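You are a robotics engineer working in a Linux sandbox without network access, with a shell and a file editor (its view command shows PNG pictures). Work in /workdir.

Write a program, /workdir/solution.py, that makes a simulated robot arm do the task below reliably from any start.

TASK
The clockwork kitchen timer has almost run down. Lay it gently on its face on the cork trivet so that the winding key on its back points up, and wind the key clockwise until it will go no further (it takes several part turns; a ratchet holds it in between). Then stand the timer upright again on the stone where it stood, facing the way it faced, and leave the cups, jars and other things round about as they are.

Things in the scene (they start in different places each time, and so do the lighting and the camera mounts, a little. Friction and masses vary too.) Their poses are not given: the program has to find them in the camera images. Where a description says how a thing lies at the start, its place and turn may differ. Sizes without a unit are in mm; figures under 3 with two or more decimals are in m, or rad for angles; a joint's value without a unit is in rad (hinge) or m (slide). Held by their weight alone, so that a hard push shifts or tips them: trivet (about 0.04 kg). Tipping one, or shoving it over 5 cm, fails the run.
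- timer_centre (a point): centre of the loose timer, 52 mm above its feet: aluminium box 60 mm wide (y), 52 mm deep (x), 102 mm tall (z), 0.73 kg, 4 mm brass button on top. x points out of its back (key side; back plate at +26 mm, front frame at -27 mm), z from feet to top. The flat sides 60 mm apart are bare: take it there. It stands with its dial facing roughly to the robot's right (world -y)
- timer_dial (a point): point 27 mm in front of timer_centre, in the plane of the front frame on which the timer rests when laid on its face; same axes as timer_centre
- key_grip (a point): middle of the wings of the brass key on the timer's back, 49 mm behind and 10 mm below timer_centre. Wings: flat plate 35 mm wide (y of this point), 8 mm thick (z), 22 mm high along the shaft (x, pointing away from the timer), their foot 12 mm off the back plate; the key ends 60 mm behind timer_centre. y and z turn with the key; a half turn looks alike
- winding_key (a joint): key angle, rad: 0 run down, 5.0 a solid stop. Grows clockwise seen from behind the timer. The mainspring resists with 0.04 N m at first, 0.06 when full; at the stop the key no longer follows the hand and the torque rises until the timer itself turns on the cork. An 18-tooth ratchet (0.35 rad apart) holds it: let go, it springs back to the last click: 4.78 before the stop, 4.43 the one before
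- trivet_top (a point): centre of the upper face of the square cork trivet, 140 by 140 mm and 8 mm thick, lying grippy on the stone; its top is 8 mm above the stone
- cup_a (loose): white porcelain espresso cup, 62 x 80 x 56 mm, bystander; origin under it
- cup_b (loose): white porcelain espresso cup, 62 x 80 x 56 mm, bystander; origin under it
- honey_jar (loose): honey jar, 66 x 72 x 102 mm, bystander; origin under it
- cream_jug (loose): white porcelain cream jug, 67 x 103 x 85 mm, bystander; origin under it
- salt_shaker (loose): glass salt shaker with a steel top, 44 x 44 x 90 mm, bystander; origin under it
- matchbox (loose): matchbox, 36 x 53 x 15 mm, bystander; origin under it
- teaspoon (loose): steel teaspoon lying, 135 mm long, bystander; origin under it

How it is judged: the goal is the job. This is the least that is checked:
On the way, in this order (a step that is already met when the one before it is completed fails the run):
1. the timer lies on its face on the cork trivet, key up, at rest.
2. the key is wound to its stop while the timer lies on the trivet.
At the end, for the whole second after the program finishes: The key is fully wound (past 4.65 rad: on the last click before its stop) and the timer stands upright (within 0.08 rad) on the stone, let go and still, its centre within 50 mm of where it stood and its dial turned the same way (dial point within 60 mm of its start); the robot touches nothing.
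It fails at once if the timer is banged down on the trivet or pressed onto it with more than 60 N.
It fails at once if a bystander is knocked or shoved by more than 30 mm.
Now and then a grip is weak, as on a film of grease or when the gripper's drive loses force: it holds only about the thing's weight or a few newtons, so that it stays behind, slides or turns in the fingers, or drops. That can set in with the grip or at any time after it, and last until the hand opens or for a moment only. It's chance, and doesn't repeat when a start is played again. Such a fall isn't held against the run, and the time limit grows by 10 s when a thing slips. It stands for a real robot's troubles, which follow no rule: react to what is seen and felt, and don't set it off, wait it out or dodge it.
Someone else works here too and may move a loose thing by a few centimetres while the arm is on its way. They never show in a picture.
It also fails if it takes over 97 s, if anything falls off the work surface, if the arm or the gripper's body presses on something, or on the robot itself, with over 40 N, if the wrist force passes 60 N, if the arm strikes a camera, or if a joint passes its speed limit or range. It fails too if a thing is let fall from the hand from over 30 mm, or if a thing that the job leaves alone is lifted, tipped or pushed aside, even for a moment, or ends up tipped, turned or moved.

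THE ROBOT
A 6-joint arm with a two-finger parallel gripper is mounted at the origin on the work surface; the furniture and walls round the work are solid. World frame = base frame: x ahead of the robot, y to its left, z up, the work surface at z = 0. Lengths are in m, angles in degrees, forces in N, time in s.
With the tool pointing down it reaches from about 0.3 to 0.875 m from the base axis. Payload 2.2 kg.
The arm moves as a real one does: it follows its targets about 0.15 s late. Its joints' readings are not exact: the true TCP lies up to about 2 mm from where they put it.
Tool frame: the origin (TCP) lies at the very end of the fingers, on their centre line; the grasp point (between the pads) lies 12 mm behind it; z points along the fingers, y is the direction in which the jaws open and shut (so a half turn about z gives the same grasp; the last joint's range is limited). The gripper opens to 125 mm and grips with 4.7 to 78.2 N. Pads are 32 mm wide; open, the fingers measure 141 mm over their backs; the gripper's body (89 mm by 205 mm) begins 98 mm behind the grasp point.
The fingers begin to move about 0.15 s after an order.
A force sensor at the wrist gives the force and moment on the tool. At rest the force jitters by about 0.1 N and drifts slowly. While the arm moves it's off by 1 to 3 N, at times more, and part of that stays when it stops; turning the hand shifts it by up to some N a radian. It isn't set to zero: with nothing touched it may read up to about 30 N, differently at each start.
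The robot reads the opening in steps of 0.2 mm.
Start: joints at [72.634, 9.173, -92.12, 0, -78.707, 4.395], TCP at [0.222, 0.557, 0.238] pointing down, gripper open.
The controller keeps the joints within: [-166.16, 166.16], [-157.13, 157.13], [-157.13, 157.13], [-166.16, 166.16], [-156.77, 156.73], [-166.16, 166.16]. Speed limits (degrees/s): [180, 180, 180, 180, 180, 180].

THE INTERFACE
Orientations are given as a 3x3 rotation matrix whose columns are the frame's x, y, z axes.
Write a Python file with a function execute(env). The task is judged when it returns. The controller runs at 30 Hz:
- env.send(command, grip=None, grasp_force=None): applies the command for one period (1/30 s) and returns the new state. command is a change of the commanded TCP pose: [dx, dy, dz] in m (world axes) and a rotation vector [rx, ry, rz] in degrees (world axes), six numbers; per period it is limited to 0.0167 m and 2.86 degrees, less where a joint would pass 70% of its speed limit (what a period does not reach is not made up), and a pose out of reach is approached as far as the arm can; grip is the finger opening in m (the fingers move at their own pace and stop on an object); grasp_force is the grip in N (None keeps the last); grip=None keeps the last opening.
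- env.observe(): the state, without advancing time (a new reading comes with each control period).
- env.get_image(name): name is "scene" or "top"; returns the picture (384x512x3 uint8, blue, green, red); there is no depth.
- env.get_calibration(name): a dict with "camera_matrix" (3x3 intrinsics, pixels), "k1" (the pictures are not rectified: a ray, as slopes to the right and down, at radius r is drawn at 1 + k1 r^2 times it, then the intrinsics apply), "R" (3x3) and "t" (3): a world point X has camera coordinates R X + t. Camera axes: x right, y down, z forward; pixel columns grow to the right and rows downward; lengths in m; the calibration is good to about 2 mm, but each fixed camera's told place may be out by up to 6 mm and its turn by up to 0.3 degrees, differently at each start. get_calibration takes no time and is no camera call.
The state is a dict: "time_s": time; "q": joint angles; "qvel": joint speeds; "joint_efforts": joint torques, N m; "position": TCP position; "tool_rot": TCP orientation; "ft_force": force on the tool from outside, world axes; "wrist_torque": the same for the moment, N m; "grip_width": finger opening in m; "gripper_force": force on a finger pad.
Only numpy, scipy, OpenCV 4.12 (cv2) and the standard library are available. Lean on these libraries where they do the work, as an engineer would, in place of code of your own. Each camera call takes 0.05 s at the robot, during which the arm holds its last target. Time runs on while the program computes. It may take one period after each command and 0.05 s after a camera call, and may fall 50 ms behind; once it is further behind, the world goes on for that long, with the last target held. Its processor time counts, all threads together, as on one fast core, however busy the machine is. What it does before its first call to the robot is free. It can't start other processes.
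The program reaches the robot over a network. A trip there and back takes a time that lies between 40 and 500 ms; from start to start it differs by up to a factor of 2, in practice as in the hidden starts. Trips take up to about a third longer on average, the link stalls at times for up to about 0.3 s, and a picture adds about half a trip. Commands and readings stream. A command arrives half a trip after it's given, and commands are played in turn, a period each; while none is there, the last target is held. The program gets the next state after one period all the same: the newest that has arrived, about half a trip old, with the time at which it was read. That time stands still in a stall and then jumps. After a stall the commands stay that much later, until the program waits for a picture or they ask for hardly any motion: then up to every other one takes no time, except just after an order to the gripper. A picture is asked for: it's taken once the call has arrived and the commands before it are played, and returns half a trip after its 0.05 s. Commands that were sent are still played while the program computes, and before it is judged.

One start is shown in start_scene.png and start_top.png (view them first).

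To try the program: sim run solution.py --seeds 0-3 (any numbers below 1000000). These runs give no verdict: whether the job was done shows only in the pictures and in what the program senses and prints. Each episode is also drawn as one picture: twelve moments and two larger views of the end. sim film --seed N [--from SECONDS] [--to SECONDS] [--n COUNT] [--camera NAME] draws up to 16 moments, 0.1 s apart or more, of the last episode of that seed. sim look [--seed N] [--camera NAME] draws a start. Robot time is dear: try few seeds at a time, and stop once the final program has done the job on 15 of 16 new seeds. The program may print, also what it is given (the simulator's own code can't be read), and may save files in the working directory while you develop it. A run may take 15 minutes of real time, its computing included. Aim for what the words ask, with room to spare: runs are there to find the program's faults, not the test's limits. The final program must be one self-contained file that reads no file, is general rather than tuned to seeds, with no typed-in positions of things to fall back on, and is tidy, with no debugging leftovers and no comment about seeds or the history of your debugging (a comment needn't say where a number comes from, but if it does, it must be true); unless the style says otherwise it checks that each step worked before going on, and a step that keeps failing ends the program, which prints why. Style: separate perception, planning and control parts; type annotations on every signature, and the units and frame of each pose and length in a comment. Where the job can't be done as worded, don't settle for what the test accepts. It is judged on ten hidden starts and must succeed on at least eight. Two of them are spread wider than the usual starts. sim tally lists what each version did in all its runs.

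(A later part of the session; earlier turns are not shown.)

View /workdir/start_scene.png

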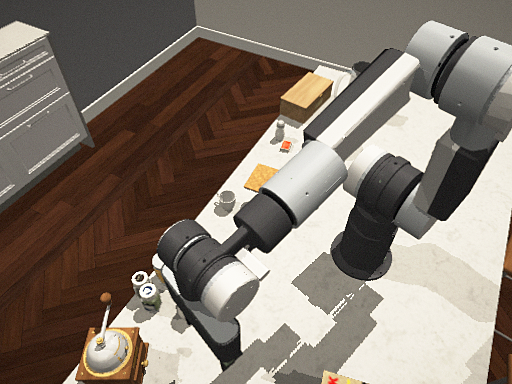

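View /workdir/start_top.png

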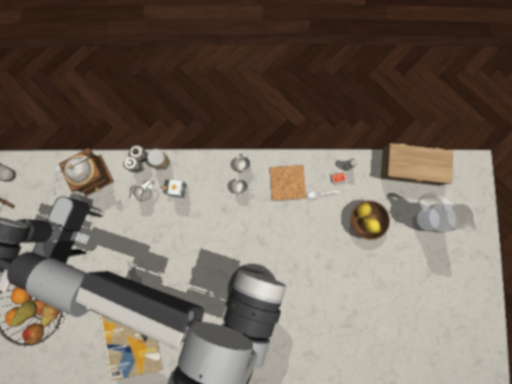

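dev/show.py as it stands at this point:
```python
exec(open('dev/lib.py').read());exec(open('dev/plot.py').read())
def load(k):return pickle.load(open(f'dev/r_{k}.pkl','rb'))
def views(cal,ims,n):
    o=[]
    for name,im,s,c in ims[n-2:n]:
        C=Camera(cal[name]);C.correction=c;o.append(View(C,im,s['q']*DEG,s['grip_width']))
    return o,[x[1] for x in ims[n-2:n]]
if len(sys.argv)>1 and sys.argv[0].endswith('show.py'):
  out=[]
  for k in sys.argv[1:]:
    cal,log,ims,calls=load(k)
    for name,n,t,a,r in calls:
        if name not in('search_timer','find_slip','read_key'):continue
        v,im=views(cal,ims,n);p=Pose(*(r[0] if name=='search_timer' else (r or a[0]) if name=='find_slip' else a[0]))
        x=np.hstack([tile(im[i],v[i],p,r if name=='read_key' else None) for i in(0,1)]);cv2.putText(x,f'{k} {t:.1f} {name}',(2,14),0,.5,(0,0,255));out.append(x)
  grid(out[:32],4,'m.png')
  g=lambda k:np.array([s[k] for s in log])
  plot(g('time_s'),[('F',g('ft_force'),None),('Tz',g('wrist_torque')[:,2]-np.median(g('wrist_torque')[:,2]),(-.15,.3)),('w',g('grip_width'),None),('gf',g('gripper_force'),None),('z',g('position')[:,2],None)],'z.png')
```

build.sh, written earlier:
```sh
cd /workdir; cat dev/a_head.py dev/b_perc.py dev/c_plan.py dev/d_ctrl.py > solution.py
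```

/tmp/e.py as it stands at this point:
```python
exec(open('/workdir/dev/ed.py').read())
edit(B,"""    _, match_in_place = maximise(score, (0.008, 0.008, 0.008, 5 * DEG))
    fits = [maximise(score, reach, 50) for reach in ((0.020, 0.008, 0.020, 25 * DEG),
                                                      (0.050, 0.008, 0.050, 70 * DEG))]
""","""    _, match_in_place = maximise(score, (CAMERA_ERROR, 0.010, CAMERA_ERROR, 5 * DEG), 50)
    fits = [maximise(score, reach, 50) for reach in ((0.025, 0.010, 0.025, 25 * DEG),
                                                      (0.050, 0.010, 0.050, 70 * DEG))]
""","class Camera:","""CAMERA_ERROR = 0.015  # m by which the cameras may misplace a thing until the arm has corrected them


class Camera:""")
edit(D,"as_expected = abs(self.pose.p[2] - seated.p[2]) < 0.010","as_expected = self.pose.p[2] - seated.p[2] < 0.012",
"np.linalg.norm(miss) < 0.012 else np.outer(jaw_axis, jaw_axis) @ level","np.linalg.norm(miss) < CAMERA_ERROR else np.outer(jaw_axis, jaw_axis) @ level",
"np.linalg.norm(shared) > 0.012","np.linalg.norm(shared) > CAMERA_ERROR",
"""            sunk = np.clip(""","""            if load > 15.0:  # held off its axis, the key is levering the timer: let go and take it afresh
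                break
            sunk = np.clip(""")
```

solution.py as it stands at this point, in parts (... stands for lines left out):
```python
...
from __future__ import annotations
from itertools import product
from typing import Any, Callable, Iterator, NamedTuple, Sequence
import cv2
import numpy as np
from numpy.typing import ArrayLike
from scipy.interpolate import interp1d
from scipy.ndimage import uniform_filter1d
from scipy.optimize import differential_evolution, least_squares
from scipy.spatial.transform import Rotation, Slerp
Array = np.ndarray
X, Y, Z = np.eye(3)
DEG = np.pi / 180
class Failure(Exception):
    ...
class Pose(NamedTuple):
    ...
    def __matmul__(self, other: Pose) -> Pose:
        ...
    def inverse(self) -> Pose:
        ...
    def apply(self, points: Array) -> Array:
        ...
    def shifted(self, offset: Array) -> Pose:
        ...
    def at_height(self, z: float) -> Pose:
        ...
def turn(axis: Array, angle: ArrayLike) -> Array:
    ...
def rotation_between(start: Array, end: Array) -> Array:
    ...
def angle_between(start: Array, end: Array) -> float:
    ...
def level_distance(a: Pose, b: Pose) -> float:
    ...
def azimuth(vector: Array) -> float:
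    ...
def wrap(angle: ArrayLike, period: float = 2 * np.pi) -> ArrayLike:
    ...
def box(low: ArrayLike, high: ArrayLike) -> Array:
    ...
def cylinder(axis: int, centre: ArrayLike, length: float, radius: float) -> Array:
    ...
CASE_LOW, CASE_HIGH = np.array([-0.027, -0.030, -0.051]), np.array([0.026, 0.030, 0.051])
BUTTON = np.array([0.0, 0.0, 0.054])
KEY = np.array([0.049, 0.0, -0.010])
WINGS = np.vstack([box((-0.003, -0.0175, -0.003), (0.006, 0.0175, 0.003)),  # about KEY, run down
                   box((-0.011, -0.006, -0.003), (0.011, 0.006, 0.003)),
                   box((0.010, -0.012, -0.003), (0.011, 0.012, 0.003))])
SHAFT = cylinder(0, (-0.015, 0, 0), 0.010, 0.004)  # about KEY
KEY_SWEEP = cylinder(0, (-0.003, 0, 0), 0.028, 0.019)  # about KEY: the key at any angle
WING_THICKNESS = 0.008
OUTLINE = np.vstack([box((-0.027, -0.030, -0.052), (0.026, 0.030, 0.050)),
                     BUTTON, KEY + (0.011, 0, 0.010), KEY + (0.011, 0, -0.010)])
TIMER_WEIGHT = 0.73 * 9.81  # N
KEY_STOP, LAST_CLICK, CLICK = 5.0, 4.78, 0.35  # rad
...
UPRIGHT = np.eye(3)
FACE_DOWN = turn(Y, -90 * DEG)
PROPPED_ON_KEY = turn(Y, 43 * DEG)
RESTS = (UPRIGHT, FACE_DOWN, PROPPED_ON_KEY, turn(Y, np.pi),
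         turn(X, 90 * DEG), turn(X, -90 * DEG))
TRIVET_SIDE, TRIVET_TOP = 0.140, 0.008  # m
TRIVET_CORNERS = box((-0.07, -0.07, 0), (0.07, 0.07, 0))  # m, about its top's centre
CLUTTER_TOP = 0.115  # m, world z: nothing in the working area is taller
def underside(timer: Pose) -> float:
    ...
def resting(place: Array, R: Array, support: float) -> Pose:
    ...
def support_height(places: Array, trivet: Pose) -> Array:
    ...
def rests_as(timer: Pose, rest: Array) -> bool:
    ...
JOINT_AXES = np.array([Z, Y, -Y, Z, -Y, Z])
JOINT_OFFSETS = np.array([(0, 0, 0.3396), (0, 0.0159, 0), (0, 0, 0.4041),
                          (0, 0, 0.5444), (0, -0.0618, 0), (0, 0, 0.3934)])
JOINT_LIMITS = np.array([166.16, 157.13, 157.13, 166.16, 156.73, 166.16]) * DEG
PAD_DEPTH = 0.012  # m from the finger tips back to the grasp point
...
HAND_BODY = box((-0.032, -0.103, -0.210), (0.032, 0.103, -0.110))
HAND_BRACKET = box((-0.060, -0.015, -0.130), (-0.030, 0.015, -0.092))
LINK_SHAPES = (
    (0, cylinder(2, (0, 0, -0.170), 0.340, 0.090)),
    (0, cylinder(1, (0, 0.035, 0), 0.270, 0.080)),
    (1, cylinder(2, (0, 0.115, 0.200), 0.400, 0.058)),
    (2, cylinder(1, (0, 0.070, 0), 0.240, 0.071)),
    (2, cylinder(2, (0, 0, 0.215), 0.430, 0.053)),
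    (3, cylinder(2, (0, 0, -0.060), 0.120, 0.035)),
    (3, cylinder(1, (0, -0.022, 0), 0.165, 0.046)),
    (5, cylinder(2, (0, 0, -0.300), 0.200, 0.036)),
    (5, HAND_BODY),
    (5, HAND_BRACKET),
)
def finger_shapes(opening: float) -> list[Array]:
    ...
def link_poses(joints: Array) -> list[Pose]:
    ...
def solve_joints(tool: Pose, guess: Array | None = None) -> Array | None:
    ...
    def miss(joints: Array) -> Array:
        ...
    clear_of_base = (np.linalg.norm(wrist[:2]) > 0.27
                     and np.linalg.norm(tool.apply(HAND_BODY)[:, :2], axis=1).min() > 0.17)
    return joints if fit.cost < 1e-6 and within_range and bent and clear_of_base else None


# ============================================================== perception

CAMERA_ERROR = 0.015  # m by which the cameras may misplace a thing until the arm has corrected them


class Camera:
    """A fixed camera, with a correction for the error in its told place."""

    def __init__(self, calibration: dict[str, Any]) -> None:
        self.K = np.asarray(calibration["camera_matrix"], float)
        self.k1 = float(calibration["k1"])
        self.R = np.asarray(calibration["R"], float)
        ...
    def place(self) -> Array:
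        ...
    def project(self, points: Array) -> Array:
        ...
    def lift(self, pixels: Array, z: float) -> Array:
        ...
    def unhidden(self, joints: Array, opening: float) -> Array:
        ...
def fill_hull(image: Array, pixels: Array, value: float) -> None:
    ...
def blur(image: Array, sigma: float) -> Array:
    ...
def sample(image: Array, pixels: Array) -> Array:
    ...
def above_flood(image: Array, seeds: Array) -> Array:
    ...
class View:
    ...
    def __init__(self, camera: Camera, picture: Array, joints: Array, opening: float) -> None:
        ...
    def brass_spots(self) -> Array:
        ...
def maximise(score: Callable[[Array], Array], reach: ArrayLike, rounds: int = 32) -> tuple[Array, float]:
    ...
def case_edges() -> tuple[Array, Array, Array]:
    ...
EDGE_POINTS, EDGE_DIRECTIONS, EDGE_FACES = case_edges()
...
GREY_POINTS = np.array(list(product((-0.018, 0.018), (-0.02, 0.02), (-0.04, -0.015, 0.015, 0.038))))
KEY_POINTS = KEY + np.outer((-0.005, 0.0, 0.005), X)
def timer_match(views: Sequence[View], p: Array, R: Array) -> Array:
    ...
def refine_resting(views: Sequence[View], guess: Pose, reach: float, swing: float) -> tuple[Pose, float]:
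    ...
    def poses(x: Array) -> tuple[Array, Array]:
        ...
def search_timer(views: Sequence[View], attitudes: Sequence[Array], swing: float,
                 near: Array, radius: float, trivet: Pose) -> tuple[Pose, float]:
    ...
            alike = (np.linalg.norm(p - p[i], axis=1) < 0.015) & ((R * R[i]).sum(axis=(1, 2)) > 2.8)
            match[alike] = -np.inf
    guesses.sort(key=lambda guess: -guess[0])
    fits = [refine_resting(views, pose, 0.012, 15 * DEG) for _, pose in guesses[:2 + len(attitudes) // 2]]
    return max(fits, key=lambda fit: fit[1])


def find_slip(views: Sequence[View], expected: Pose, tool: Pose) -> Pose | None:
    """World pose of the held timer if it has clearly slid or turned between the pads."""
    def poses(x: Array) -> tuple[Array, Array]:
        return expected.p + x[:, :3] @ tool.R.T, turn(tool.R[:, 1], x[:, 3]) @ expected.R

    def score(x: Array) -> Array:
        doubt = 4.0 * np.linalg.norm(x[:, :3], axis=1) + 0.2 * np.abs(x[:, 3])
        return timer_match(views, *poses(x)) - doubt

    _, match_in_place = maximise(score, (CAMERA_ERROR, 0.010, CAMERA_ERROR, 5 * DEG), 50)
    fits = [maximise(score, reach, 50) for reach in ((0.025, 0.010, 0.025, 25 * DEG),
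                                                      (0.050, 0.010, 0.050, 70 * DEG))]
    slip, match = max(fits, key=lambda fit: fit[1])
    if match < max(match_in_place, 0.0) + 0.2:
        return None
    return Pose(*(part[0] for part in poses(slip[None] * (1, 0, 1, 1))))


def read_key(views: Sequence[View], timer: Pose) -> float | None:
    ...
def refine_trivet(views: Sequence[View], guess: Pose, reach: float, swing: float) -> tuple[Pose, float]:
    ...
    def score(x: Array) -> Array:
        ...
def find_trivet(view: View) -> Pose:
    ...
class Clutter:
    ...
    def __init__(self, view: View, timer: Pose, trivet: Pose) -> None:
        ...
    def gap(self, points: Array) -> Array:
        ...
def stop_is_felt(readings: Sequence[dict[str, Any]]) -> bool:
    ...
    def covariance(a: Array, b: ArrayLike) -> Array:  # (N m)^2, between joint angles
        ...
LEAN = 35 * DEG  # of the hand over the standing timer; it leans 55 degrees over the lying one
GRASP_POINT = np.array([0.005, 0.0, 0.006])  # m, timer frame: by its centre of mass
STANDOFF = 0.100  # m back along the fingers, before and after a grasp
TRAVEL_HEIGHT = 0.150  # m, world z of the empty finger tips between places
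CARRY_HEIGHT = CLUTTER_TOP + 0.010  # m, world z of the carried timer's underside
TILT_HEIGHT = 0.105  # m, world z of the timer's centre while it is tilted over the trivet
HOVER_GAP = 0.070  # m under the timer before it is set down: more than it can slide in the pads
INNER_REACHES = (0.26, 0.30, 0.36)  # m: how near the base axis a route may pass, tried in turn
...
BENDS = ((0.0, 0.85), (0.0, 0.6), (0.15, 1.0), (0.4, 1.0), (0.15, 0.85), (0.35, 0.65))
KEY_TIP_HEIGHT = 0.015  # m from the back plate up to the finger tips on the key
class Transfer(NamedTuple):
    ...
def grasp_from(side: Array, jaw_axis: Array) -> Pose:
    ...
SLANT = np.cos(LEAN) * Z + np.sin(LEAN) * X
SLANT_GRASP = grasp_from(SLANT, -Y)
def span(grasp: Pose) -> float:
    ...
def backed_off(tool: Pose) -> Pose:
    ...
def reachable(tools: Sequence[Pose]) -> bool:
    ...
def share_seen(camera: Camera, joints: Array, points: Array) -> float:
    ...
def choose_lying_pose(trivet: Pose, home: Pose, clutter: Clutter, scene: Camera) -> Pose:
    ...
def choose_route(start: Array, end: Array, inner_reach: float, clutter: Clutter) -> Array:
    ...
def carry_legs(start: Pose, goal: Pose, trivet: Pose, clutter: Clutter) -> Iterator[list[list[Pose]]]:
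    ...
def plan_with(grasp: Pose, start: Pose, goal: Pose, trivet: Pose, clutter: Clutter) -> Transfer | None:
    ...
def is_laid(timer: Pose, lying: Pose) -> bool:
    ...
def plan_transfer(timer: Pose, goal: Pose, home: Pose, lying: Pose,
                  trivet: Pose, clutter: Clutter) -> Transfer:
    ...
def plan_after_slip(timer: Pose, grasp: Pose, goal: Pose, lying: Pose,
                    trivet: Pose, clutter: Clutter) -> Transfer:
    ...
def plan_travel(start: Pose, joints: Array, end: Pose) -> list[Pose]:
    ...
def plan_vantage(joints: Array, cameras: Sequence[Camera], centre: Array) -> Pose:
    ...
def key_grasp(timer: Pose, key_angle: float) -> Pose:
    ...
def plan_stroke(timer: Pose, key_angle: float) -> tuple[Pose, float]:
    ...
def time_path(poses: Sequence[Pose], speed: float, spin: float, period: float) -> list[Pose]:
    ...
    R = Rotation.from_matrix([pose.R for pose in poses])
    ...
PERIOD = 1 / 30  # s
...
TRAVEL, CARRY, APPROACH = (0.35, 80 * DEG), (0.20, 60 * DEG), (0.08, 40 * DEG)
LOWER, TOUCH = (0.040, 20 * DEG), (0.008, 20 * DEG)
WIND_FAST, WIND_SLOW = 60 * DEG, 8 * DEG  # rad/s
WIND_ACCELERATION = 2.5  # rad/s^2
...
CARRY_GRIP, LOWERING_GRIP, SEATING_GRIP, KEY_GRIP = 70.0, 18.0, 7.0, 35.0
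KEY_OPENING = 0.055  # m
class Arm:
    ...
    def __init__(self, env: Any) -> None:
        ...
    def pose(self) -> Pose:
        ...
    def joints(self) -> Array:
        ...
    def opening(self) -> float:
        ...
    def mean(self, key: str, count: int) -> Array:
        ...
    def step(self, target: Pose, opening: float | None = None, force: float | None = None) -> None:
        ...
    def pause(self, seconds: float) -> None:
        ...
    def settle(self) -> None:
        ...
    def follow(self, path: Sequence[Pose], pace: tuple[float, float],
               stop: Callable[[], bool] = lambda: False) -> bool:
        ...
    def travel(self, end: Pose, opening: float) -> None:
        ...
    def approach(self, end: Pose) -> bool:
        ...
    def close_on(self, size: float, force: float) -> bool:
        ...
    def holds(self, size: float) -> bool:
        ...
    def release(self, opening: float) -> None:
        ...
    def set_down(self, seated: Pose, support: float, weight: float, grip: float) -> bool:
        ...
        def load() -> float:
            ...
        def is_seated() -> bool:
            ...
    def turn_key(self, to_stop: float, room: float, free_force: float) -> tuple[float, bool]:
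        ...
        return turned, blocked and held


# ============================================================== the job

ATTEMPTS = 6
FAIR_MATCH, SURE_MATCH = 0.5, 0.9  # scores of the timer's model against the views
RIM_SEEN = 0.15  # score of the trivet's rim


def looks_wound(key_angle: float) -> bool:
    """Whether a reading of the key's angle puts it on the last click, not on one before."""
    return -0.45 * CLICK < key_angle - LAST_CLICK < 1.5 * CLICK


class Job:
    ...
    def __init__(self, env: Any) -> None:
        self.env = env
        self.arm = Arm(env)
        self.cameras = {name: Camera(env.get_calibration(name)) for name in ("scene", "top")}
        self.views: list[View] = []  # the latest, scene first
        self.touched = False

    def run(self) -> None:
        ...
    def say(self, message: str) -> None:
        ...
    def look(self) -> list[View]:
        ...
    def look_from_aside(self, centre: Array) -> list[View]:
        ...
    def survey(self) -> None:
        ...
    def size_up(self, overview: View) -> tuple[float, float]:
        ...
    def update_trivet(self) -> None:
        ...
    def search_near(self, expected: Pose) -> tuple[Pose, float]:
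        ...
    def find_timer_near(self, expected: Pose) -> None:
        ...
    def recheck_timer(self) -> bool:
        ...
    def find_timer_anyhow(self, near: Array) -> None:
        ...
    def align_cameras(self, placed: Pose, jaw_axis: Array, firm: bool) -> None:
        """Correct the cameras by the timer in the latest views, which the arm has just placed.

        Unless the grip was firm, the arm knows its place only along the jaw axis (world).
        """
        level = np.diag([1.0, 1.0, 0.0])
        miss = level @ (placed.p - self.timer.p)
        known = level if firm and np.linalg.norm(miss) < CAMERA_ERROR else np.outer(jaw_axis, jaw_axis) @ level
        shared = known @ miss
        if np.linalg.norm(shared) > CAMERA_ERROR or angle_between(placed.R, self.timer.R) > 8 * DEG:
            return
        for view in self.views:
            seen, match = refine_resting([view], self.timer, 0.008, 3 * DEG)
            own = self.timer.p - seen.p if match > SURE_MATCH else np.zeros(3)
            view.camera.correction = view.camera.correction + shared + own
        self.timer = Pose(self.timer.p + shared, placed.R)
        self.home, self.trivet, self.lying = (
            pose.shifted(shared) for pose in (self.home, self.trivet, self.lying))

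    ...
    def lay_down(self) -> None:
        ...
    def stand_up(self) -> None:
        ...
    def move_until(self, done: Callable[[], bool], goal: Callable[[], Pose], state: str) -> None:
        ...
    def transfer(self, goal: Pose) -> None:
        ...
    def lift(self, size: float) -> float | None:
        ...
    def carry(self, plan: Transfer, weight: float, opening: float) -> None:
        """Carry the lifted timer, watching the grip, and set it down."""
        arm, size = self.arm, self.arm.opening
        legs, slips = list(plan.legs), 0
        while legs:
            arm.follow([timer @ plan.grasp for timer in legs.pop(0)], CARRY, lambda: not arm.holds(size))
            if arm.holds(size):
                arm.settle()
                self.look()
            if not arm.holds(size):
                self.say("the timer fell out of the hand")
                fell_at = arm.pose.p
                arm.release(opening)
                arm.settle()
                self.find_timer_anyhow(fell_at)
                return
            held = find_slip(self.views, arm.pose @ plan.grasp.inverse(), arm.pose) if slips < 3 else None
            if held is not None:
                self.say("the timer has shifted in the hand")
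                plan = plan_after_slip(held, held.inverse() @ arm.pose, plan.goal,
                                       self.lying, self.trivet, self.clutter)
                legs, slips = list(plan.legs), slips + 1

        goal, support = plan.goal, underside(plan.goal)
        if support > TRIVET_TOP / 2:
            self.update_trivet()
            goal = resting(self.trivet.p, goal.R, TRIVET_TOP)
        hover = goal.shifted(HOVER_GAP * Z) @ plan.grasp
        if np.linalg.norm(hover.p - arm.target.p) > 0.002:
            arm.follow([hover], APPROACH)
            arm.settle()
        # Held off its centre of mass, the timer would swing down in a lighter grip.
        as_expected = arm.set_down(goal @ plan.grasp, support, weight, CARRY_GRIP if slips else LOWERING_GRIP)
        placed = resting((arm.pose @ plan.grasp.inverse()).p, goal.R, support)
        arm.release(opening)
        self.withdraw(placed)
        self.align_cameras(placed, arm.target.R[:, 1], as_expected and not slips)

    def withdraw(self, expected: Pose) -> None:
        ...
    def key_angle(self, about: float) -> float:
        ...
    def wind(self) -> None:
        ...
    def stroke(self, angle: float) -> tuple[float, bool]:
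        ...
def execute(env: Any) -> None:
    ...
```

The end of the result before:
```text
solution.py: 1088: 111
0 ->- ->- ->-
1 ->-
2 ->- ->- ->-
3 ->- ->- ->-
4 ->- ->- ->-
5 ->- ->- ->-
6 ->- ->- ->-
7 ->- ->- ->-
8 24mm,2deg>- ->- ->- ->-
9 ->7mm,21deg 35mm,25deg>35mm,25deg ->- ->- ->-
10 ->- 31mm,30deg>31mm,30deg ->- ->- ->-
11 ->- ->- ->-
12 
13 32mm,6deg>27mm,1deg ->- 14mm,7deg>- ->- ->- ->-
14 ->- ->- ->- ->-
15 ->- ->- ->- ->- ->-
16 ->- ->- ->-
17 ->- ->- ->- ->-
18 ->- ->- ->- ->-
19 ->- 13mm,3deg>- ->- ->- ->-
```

```bash
cd /workdir && cat > /tmp/e.py <<'EOF'
exec(open('/workdir/dev/ed.py').read())
edit(B,"""CAMERA_ERROR = 0.015  # m by which the cameras may misplace a thing until the arm has corrected them


""","",
"""def find_slip(views: Sequence[View], expected: Pose, tool: Pose) -> Pose | None:
    \"\"\"World pose of the held timer if it has clearly slid or turned between the pads.\"\"\"""",
"""def find_slip(views: Sequence[View], expected: Pose, tool: Pose, tolerance: float) -> Pose | None:
    \"\"\"World pose of the held timer if it has turned between the pads or slid beyond a tolerance (m).\"\"\"""",
"(CAMERA_ERROR, 0.010, CAMERA_ERROR, 5 * DEG)","(tolerance, 0.010, tolerance, 5 * DEG)")
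edit(D,"RIM_SEEN = 0.15  # score of the trivet's rim","RIM_SEEN = 0.15  # score of the trivet's rim\nTOLD_ERROR, ALIGNED_ERROR = 0.015, 0.008  # m: what the cameras may be out by, before and after alignment",
"        self.touched = False\n","        self.camera_error = TOLD_ERROR\n        self.touched = False\n",
"""        known = level if firm and np.linalg.norm(miss) < CAMERA_ERROR else np.outer(jaw_axis, jaw_axis) @ level
        shared = known @ miss
        if np.linalg.norm(shared) > CAMERA_ERROR or angle_between(placed.R, self.timer.R) > 8 * DEG:
            return
""","""        fully = firm and np.linalg.norm(miss) < self.camera_error
        shared = miss if fully else level @ jaw_axis * (jaw_axis @ miss)
        if np.linalg.norm(shared) > self.camera_error or angle_between(placed.R, self.timer.R) > 8 * DEG:
            return
        if fully:
            self.camera_error = ALIGNED_ERROR
""",
"""            held = find_slip(self.views, arm.pose @ plan.grasp.inverse(), arm.pose) if slips < 3 else None
""","""            expected = arm.pose @ plan.grasp.inverse()
            held = find_slip(self.views, expected, arm.pose, self.camera_error) if slips < 3 else None
""")
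EOF
python3 /tmp/e.py; sh dev/build.sh; awk 'length>110{print FILENAME": "FNR": "length}' solution.py; sim run dev/run.py --seeds 120; python3 dev/show.py 20
```

View /workdir/z.png

```text
seed 120: ran (66.09 s, 1.32 s of it while the program computed)
  peaks (forces smoothed over 0.04 s; joint_speed as a share of its limit): {'wrist_N': 10.94, 'joint_speed': 0.53}
  printed:
         0.4 search_timer [428  82  52] up[0. 0. 1.] y178 3.07
         3.8 search_timer [429  80  52] up[0. 0. 1.] y179 1.85
         8.1 lift 6.10
        12.7 find_slip None
        16.2 find_slip None
        23.9 search_timer [ 461 -193   35] up[1. 0. 0.] y168 3.14
       align [0.3 8.7 0. ] seat z -11.1 True
     23.9 s  the timer is laid on the trivet
        23.9 read_key 1.88
        26.6 search_timer [ 462 -185   35] up[1. 0. 0.] y171 1.38
        35.9 turn_key 3.12 True to_stop 2.99
        38.4 search_timer [ 461 -181   35] up[1. 0. 0.] y163 1.39
        38.4 read_key 1.54
     38.4 s  the key was turned to 5.13 rad, met its stop and is seen at 4.68 rad
        42.5 search_timer [ 461 -180   35] up[1. 0. 0.] y162 3.40
        46.6 lift 6.01
        49.8 find_slip None
        54.8 find_slip None
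        61.6 search_timer [428  89  52] up[0. 0. 1.] y178 1.63
       align [ 0.5 -1.6  0. ] seat z -4.1 True
     61.6 s  the timer is standing in its place
       END 61.6
    rec 20
seed 120 drawn, picture: /workdir/pics/film_64_120.png
1 run
```

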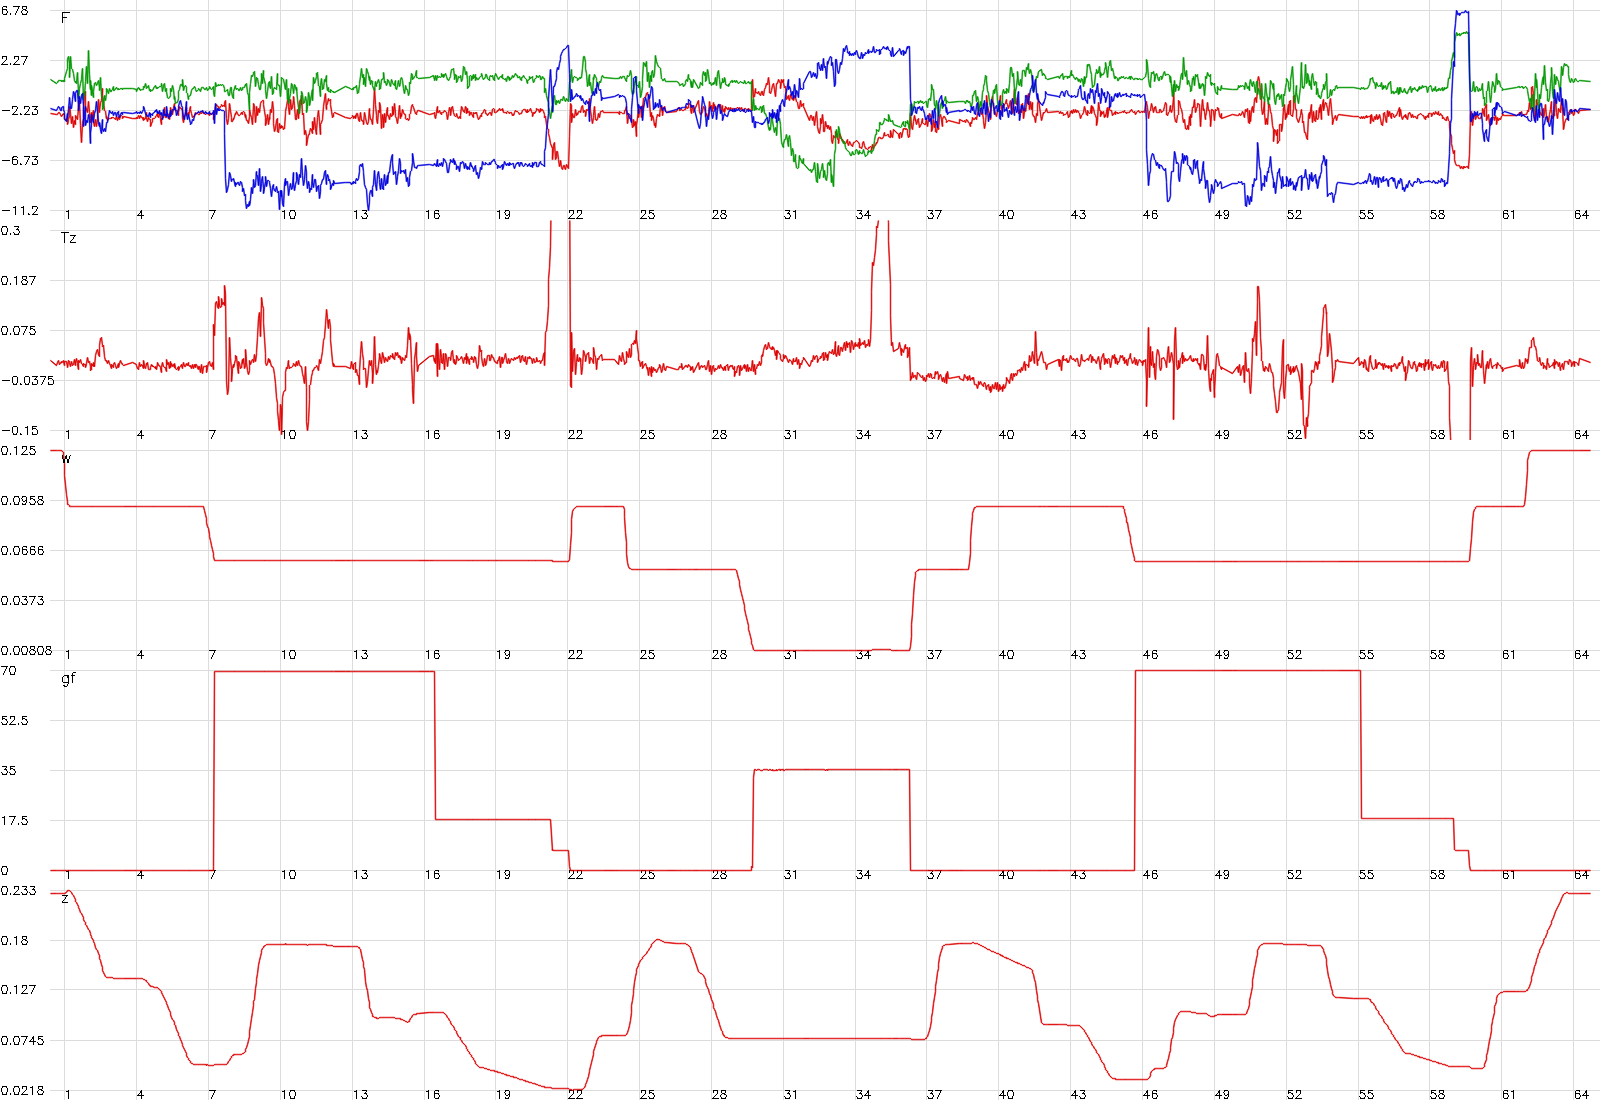

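```bash
cd /workdir && rm -f dev/final.log; md5sum solution.py; sim run solution.py --seeds 200-207 > dev/o.txt; cat dev/o.txt | tee -a dev/final.log | grep -v drawn; sim tally | tail -1
```

```text
217820ce1518c070c85a4e799e505b22  solution.py
seed 200: ran (61.13 s, 1.35 s of it while the program computed)
  peaks (forces smoothed over 0.04 s; joint_speed as a share of its limit): {'wrist_N': 10.73, 'joint_speed': 0.54}
  printed:
     23.3 s  the timer is laid on the trivet
     36.9 s  the key was turned to 5.09 rad, met its stop and is seen at 4.75 rad
     59.7 s  the timer is standing in its place
seed 201: ran (62.72 s, 2.12 s of it while the program computed)
  peaks (forces smoothed over 0.04 s; joint_speed as a share of its limit): {'wrist_N': 22.64, 'joint_speed': 0.57}
  printed:
     11.7 s  the timer has shifted in the hand
     23.7 s  the timer is laid on the trivet
     38.9 s  the key was turned to 5.09 rad, met its stop and is seen at 4.68 rad
     61.3 s  the timer is standing in its place
seed 202: ran (90.4 s, 3.87 s of it while the program computed)
  peaks (forces smoothed over 0.04 s; joint_speed as a share of its limit): {'wrist_N': 13.3, 'joint_speed': 0.56}
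  printed:
    Stopped: the timer is still not laid on the trivet after 6 attempts.
seed 203: ran (65.28 s, 1.54 s of it while the program computed)
  peaks (forces smoothed over 0.04 s; joint_speed as a share of its limit): {'wrist_N': 9.67, 'joint_speed': 0.59}; upsets: ['trivet was moved 23 mm at 10.4 s']
  printed:
     15.4 s  the trivet has moved
     22.7 s  the timer is laid on the trivet
     38.9 s  the key was turned to 5.11 rad, met its stop and is seen at 4.68 rad
     50.7 s  the timer has shifted in the hand
     63.8 s  the timer is standing in its place
seed 204: ran (62.39 s, 1.38 s of it while the program computed)
  peaks (forces smoothed over 0.04 s; joint_speed as a share of its limit): {'wrist_N': 9.93, 'joint_speed': 0.54}
  printed:
     23.7 s  the timer is laid on the trivet
     38.1 s  the key was turned to 5.10 rad, met its stop and is seen at 4.68 rad
     61.0 s  the timer is standing in its place
seed 205: ran (60.71 s, 1.3 s of it while the program computed)
  peaks (forces smoothed over 0.04 s; joint_speed as a share of its limit): {'wrist_N': 11.43, 'joint_speed': 0.54}; upsets: ['trivet was moved 21 mm at 10.0 s']
  printed:
     14.8 s  the trivet has moved
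     22.6 s  the timer is laid on the trivet
     35.9 s  the key was turned to 5.07 rad, met its stop and is seen at 4.68 rad
     59.3 s  the timer is standing in its place
seed 206: ran (62.14 s, 1.38 s of it while the program computed)
  peaks (forces smoothed over 0.04 s; joint_speed as a share of its limit): {'wrist_N': 12.76, 'joint_speed': 0.58}; upsets: ['trivet was moved 22 mm at 11.0 s']
  printed:
     15.8 s  the trivet has moved
     24.3 s  the timer is laid on the trivet
     38.1 s  the key was turned to 5.09 rad, met its stop and is seen at 4.82 rad
     60.7 s  the timer is standing in its place
seed 207: ran (73.91 s, 1.85 s of it while the program computed)
  peaks (forces smoothed over 0.04 s; joint_speed as a share of its limit): {'wrist_N': 11.45, 'joint_speed': 0.52}; upsets: ['trivet was moved 16 mm at 10.1 s']
  printed:
     15.6 s  the trivet has moved
     23.2 s  the timer is laid on the trivet
     38.7 s  the key was turned to 5.08 rad, met its stop and is seen at 4.47 rad
     51.4 s  the key was turned to 5.10 rad, met its stop and is seen at 4.68 rad
     72.5 s  the timer is standing in its place
8 run
version 26, solution.py as it stands: 8 runs, on seeds 200-207; peak wrist force 23 N, highest fall 0 mm, largest shift of a thing to be left alone 4 mm
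```

```bash
cd /workdir && grep drawn dev/o.txt | sed -n 3p; cp pics/film_*_202.png f202.png; sim film --seed 201 --from 6 --to 24 --n 12;  sim film --seed 207 --from 33 --to 40 --n 8 --camera top
```

View /workdir/f202.png

```text
seed 202 drawn, picture: /workdir/pics/film_72_202.png
picture: /workdir/pics/part_5_201.png
picture: /workdir/pics/part_6_207.png
```

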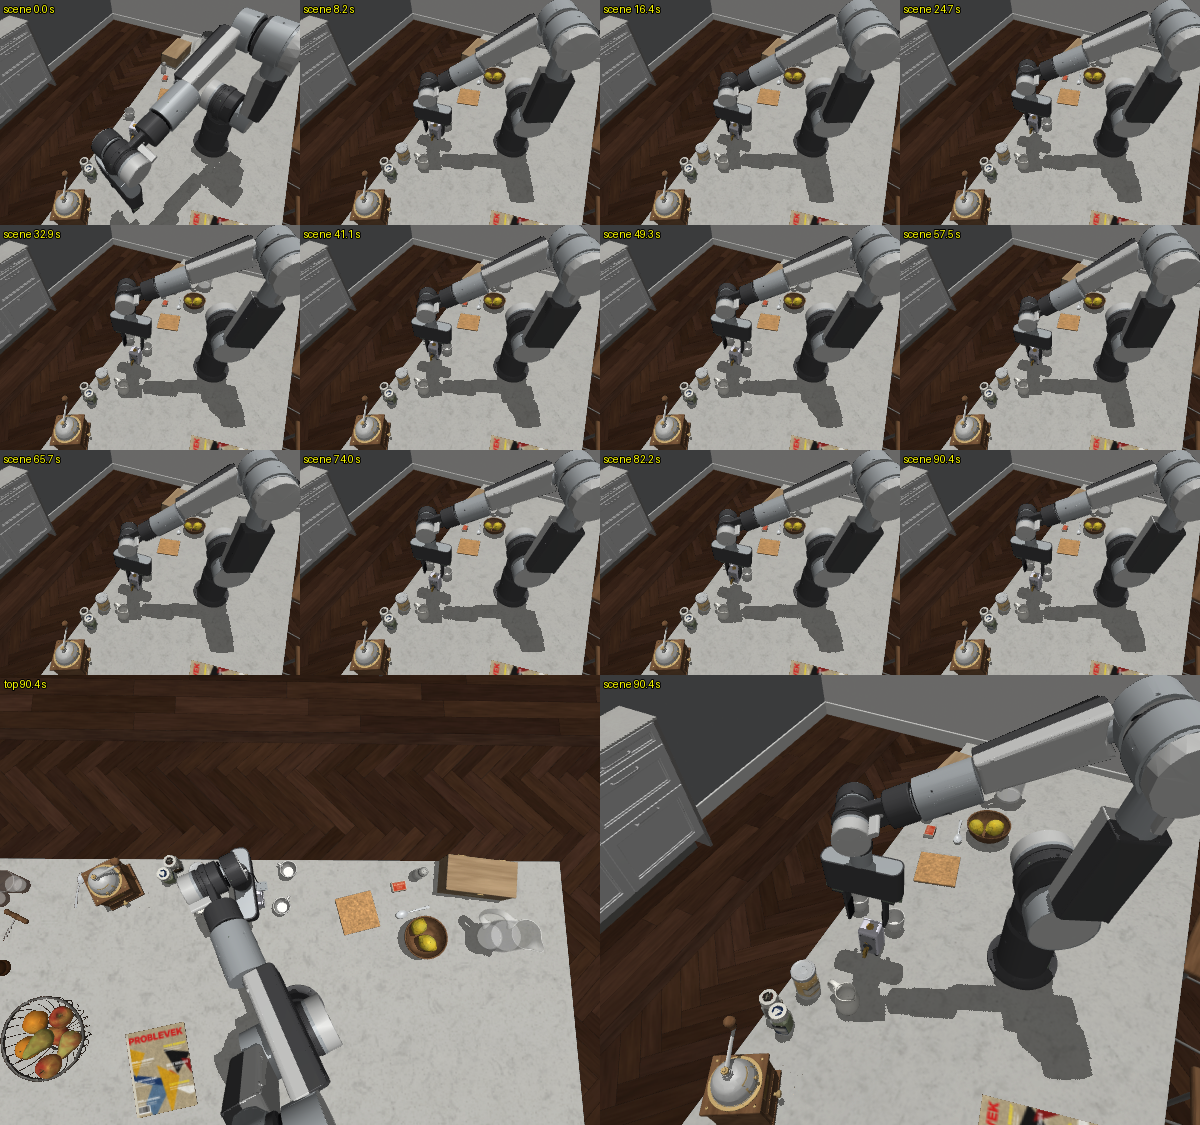

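```bash
cd /workdir && cat dev/t3.py dev/t7.py; ls dev | tr '\n' ' '
```

View /workdir/pics/part_6_207.png

```text
exec(open('dev/lib.py').read())
out=[]
for k in range(24):
    cal,a,b,s=pickle.load(open(f'dev/p3_{k}.pkl','rb'));t0=time.process_time()
    S,T=[View(Camera(cal[n]),im,s['q']*DEG,s['grip_width']) for n,im in(('scene',a),('top',b))]
    tv=find_trivet(T);tv2,seen=refine_trivet([S],tv,.025,.5*DEG)
    S.camera.correction=tv.p-tv2.p;hue=np.r_[(tv2.p-tv.p)[:2]*1000,seen]
    p,m=search_timer([S,T],[turn(Z,np.pi/2)],70*DEG,.4*X,.5,tv);t1=time.process_time()
    cl=Clutter(T,p,tv);ly=choose_lying_pose(tv,p,cl,S.camera);pl=plan_transfer(p,ly,p,ly,tv,cl);t2=time.process_time();pb=plan_transfer(ly,p,p,ly,tv,cl)
    # best false match: hide the timer
    for v in(S,T):
        msk=np.ones_like(v.clear);fill_hull(msk,v.camera.project(p.apply(OUTLINE*1.4)),0);v.brass=v.brass*msk;v.tint=v.tint*msk;v.edges=v.edges*np.dstack([msk,msk,msk*0+1])
    p2,m2=search_timer([S,T],[turn(Z,np.pi/2)],70*DEG,.4*X,.5,tv)
    q=solve_joints(ly@SLANT_GRASP);qh=solve_joints(backed_off(p@SLANT_GRASP));qb=solve_joints(backed_off(ly@SLANT_GRASP))
    print(k+1,np.round(hue,2),round(m,2),round(m2,2),p2.p[:2].round(2),'lean',round(azimuth(ly.R[:,2])/DEG),(q/DEG).round(),pl.grasp.R[1,1],pb.grasp.R[1,1],len(pb.legs),'seen',[round(share_seen(c.camera,qq,t.apply(EDGE_POINTS)),2) for qq,t in((qh,p),(q,ly),(qb,ly)) for c in(S,T)],np.round([t1-t0,t2-t1],2))
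    im=b.copy();im[cl.gaps<0]=im[cl.gaps<0]*.6+np.array([0,0,100]);im=cv2.resize(im,None,fx=1.5,fy=1.5)
    f=lambda P:(T.camera.project(P)*1.5).round().astype(np.int32)
    cv2.polylines(im,[f(np.array([x.at_height(.05).p for x in pl.legs[0]]))],False,(255,0,0));
    for sh in(HAND_BODY,HAND_BRACKET):cv2.polylines(im,[cv2.convexHull(f((ly@SLANT_GRASP).apply(sh)))],True,(0,160,0))
    out.append(im[200:400,170:620])
grid(out,4,'m.png')
exec(open('dev/lib.py').read())
rt=refine_trivet;sc=[]
def refine_trivet(*a):
    r=rt(*a);sc.append(round(r[1],2));return r
for k in range(24):
    cal,a,b,s=pickle.load(open(f'dev/p3_{k}.pkl','rb'));T=View(Camera(cal['top']),b,s['q']*DEG,s['grip_width']);sc.clear();t0=time.process_time();tv=find_trivet(T)
    print(tv.p[:2],sorted(sc[:6])[::-1][:3],round(time.process_time()-t0,2))
S=Camera(cal['scene'])
class Cl:
    def __init__(s,c):s.c=c
    def gap(s,P):return np.min(np.linalg.norm(P[:,None,:2]-s.c,axis=2),1)-.04
rng=np.random.default_rng(0);bad=0;ts=[]
for i in range(200):
    home=resting([rng.uniform(.3,.54),rng.uniform(.03,.38)],turn(Z,(90+rng.uniform(-50,50))*DEG),0);tv=Pose(np.array([rng.uniform(.3,.5),rng.uniform(-.3,-.03),.008]),np.eye(3))
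    if level_distance(home,tv)<.16:continue
    cl=Cl(np.c_[rng.uniform(.33,.53,2),np.full(2,(home.p[1]+tv.p[1])/2)]);t0=time.process_time()
    try:
        ly=choose_lying_pose(tv,home,cl,S);a=plan_transfer(home,ly,home,ly,tv,cl);b=plan_transfer(ly,home,home,ly,tv,cl);plan_stroke(ly,1.7)
        ok=np.allclose(a.grasp.R,SLANT_GRASP.R) and np.allclose(b.grasp.R,SLANT_GRASP.R);why=(a.grasp.R[1,1],a.grasp.R[2,2].round(2),b.grasp.R[1,1],b.grasp.R[2,2].round(2))
    except Failure as e:ok=False;why=e
    ts.append(time.process_time()-t0)
    if not ok:bad+=1;print(home.p[:2],round(azimuth(home.R[:,0])/DEG),tv.p[:2],why)
print(bad,len(ts),np.mean(ts),max(ts))
a_head.py b_perc.py build.sh c_plan.py col.py d_ctrl.py diff.py ed.py f_a.py f_b.py f_c.py f_d.py f_e.py f_f.py f_h.py f_i.py final.log keys.py kin.py lib.py o.txt occl.py p1_0.pkl p2_0.pkl p3_0.pkl p3_1.pkl p3_10.pkl p3_11.pkl p3_12.pkl p3_13.pkl p3_14.pkl p3_15.pkl p3_16.pkl p3_17.pkl p3_18.pkl p3_19.pkl p3_2.pkl p3_20.pkl p3_21.pkl p3_22.pkl p3_23.pkl p3_3.pkl p3_4.pkl p3_5.pkl p3_6.pkl p3_7.pkl p3_8.pkl p3_9.pkl plot.py probe1.py probe3.py proto.py r_0.pkl r_1.pkl r_10.pkl r_11.pkl r_12.pkl r_13.pkl r_14.pkl r_15.pkl r_16.pkl r_17.pkl r_18.pkl r_19.pkl r_2.pkl r_20.pkl r_3.pkl r_4.pkl r_5.pkl r_6.pkl r_7.pkl r_8.pkl r_9.pkl rec.py run.py show.py sl.py st.py st2.py t1.py t2.py t3.py t4.py t5.py t6.py t7.py t8.py tq.py w.py
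```

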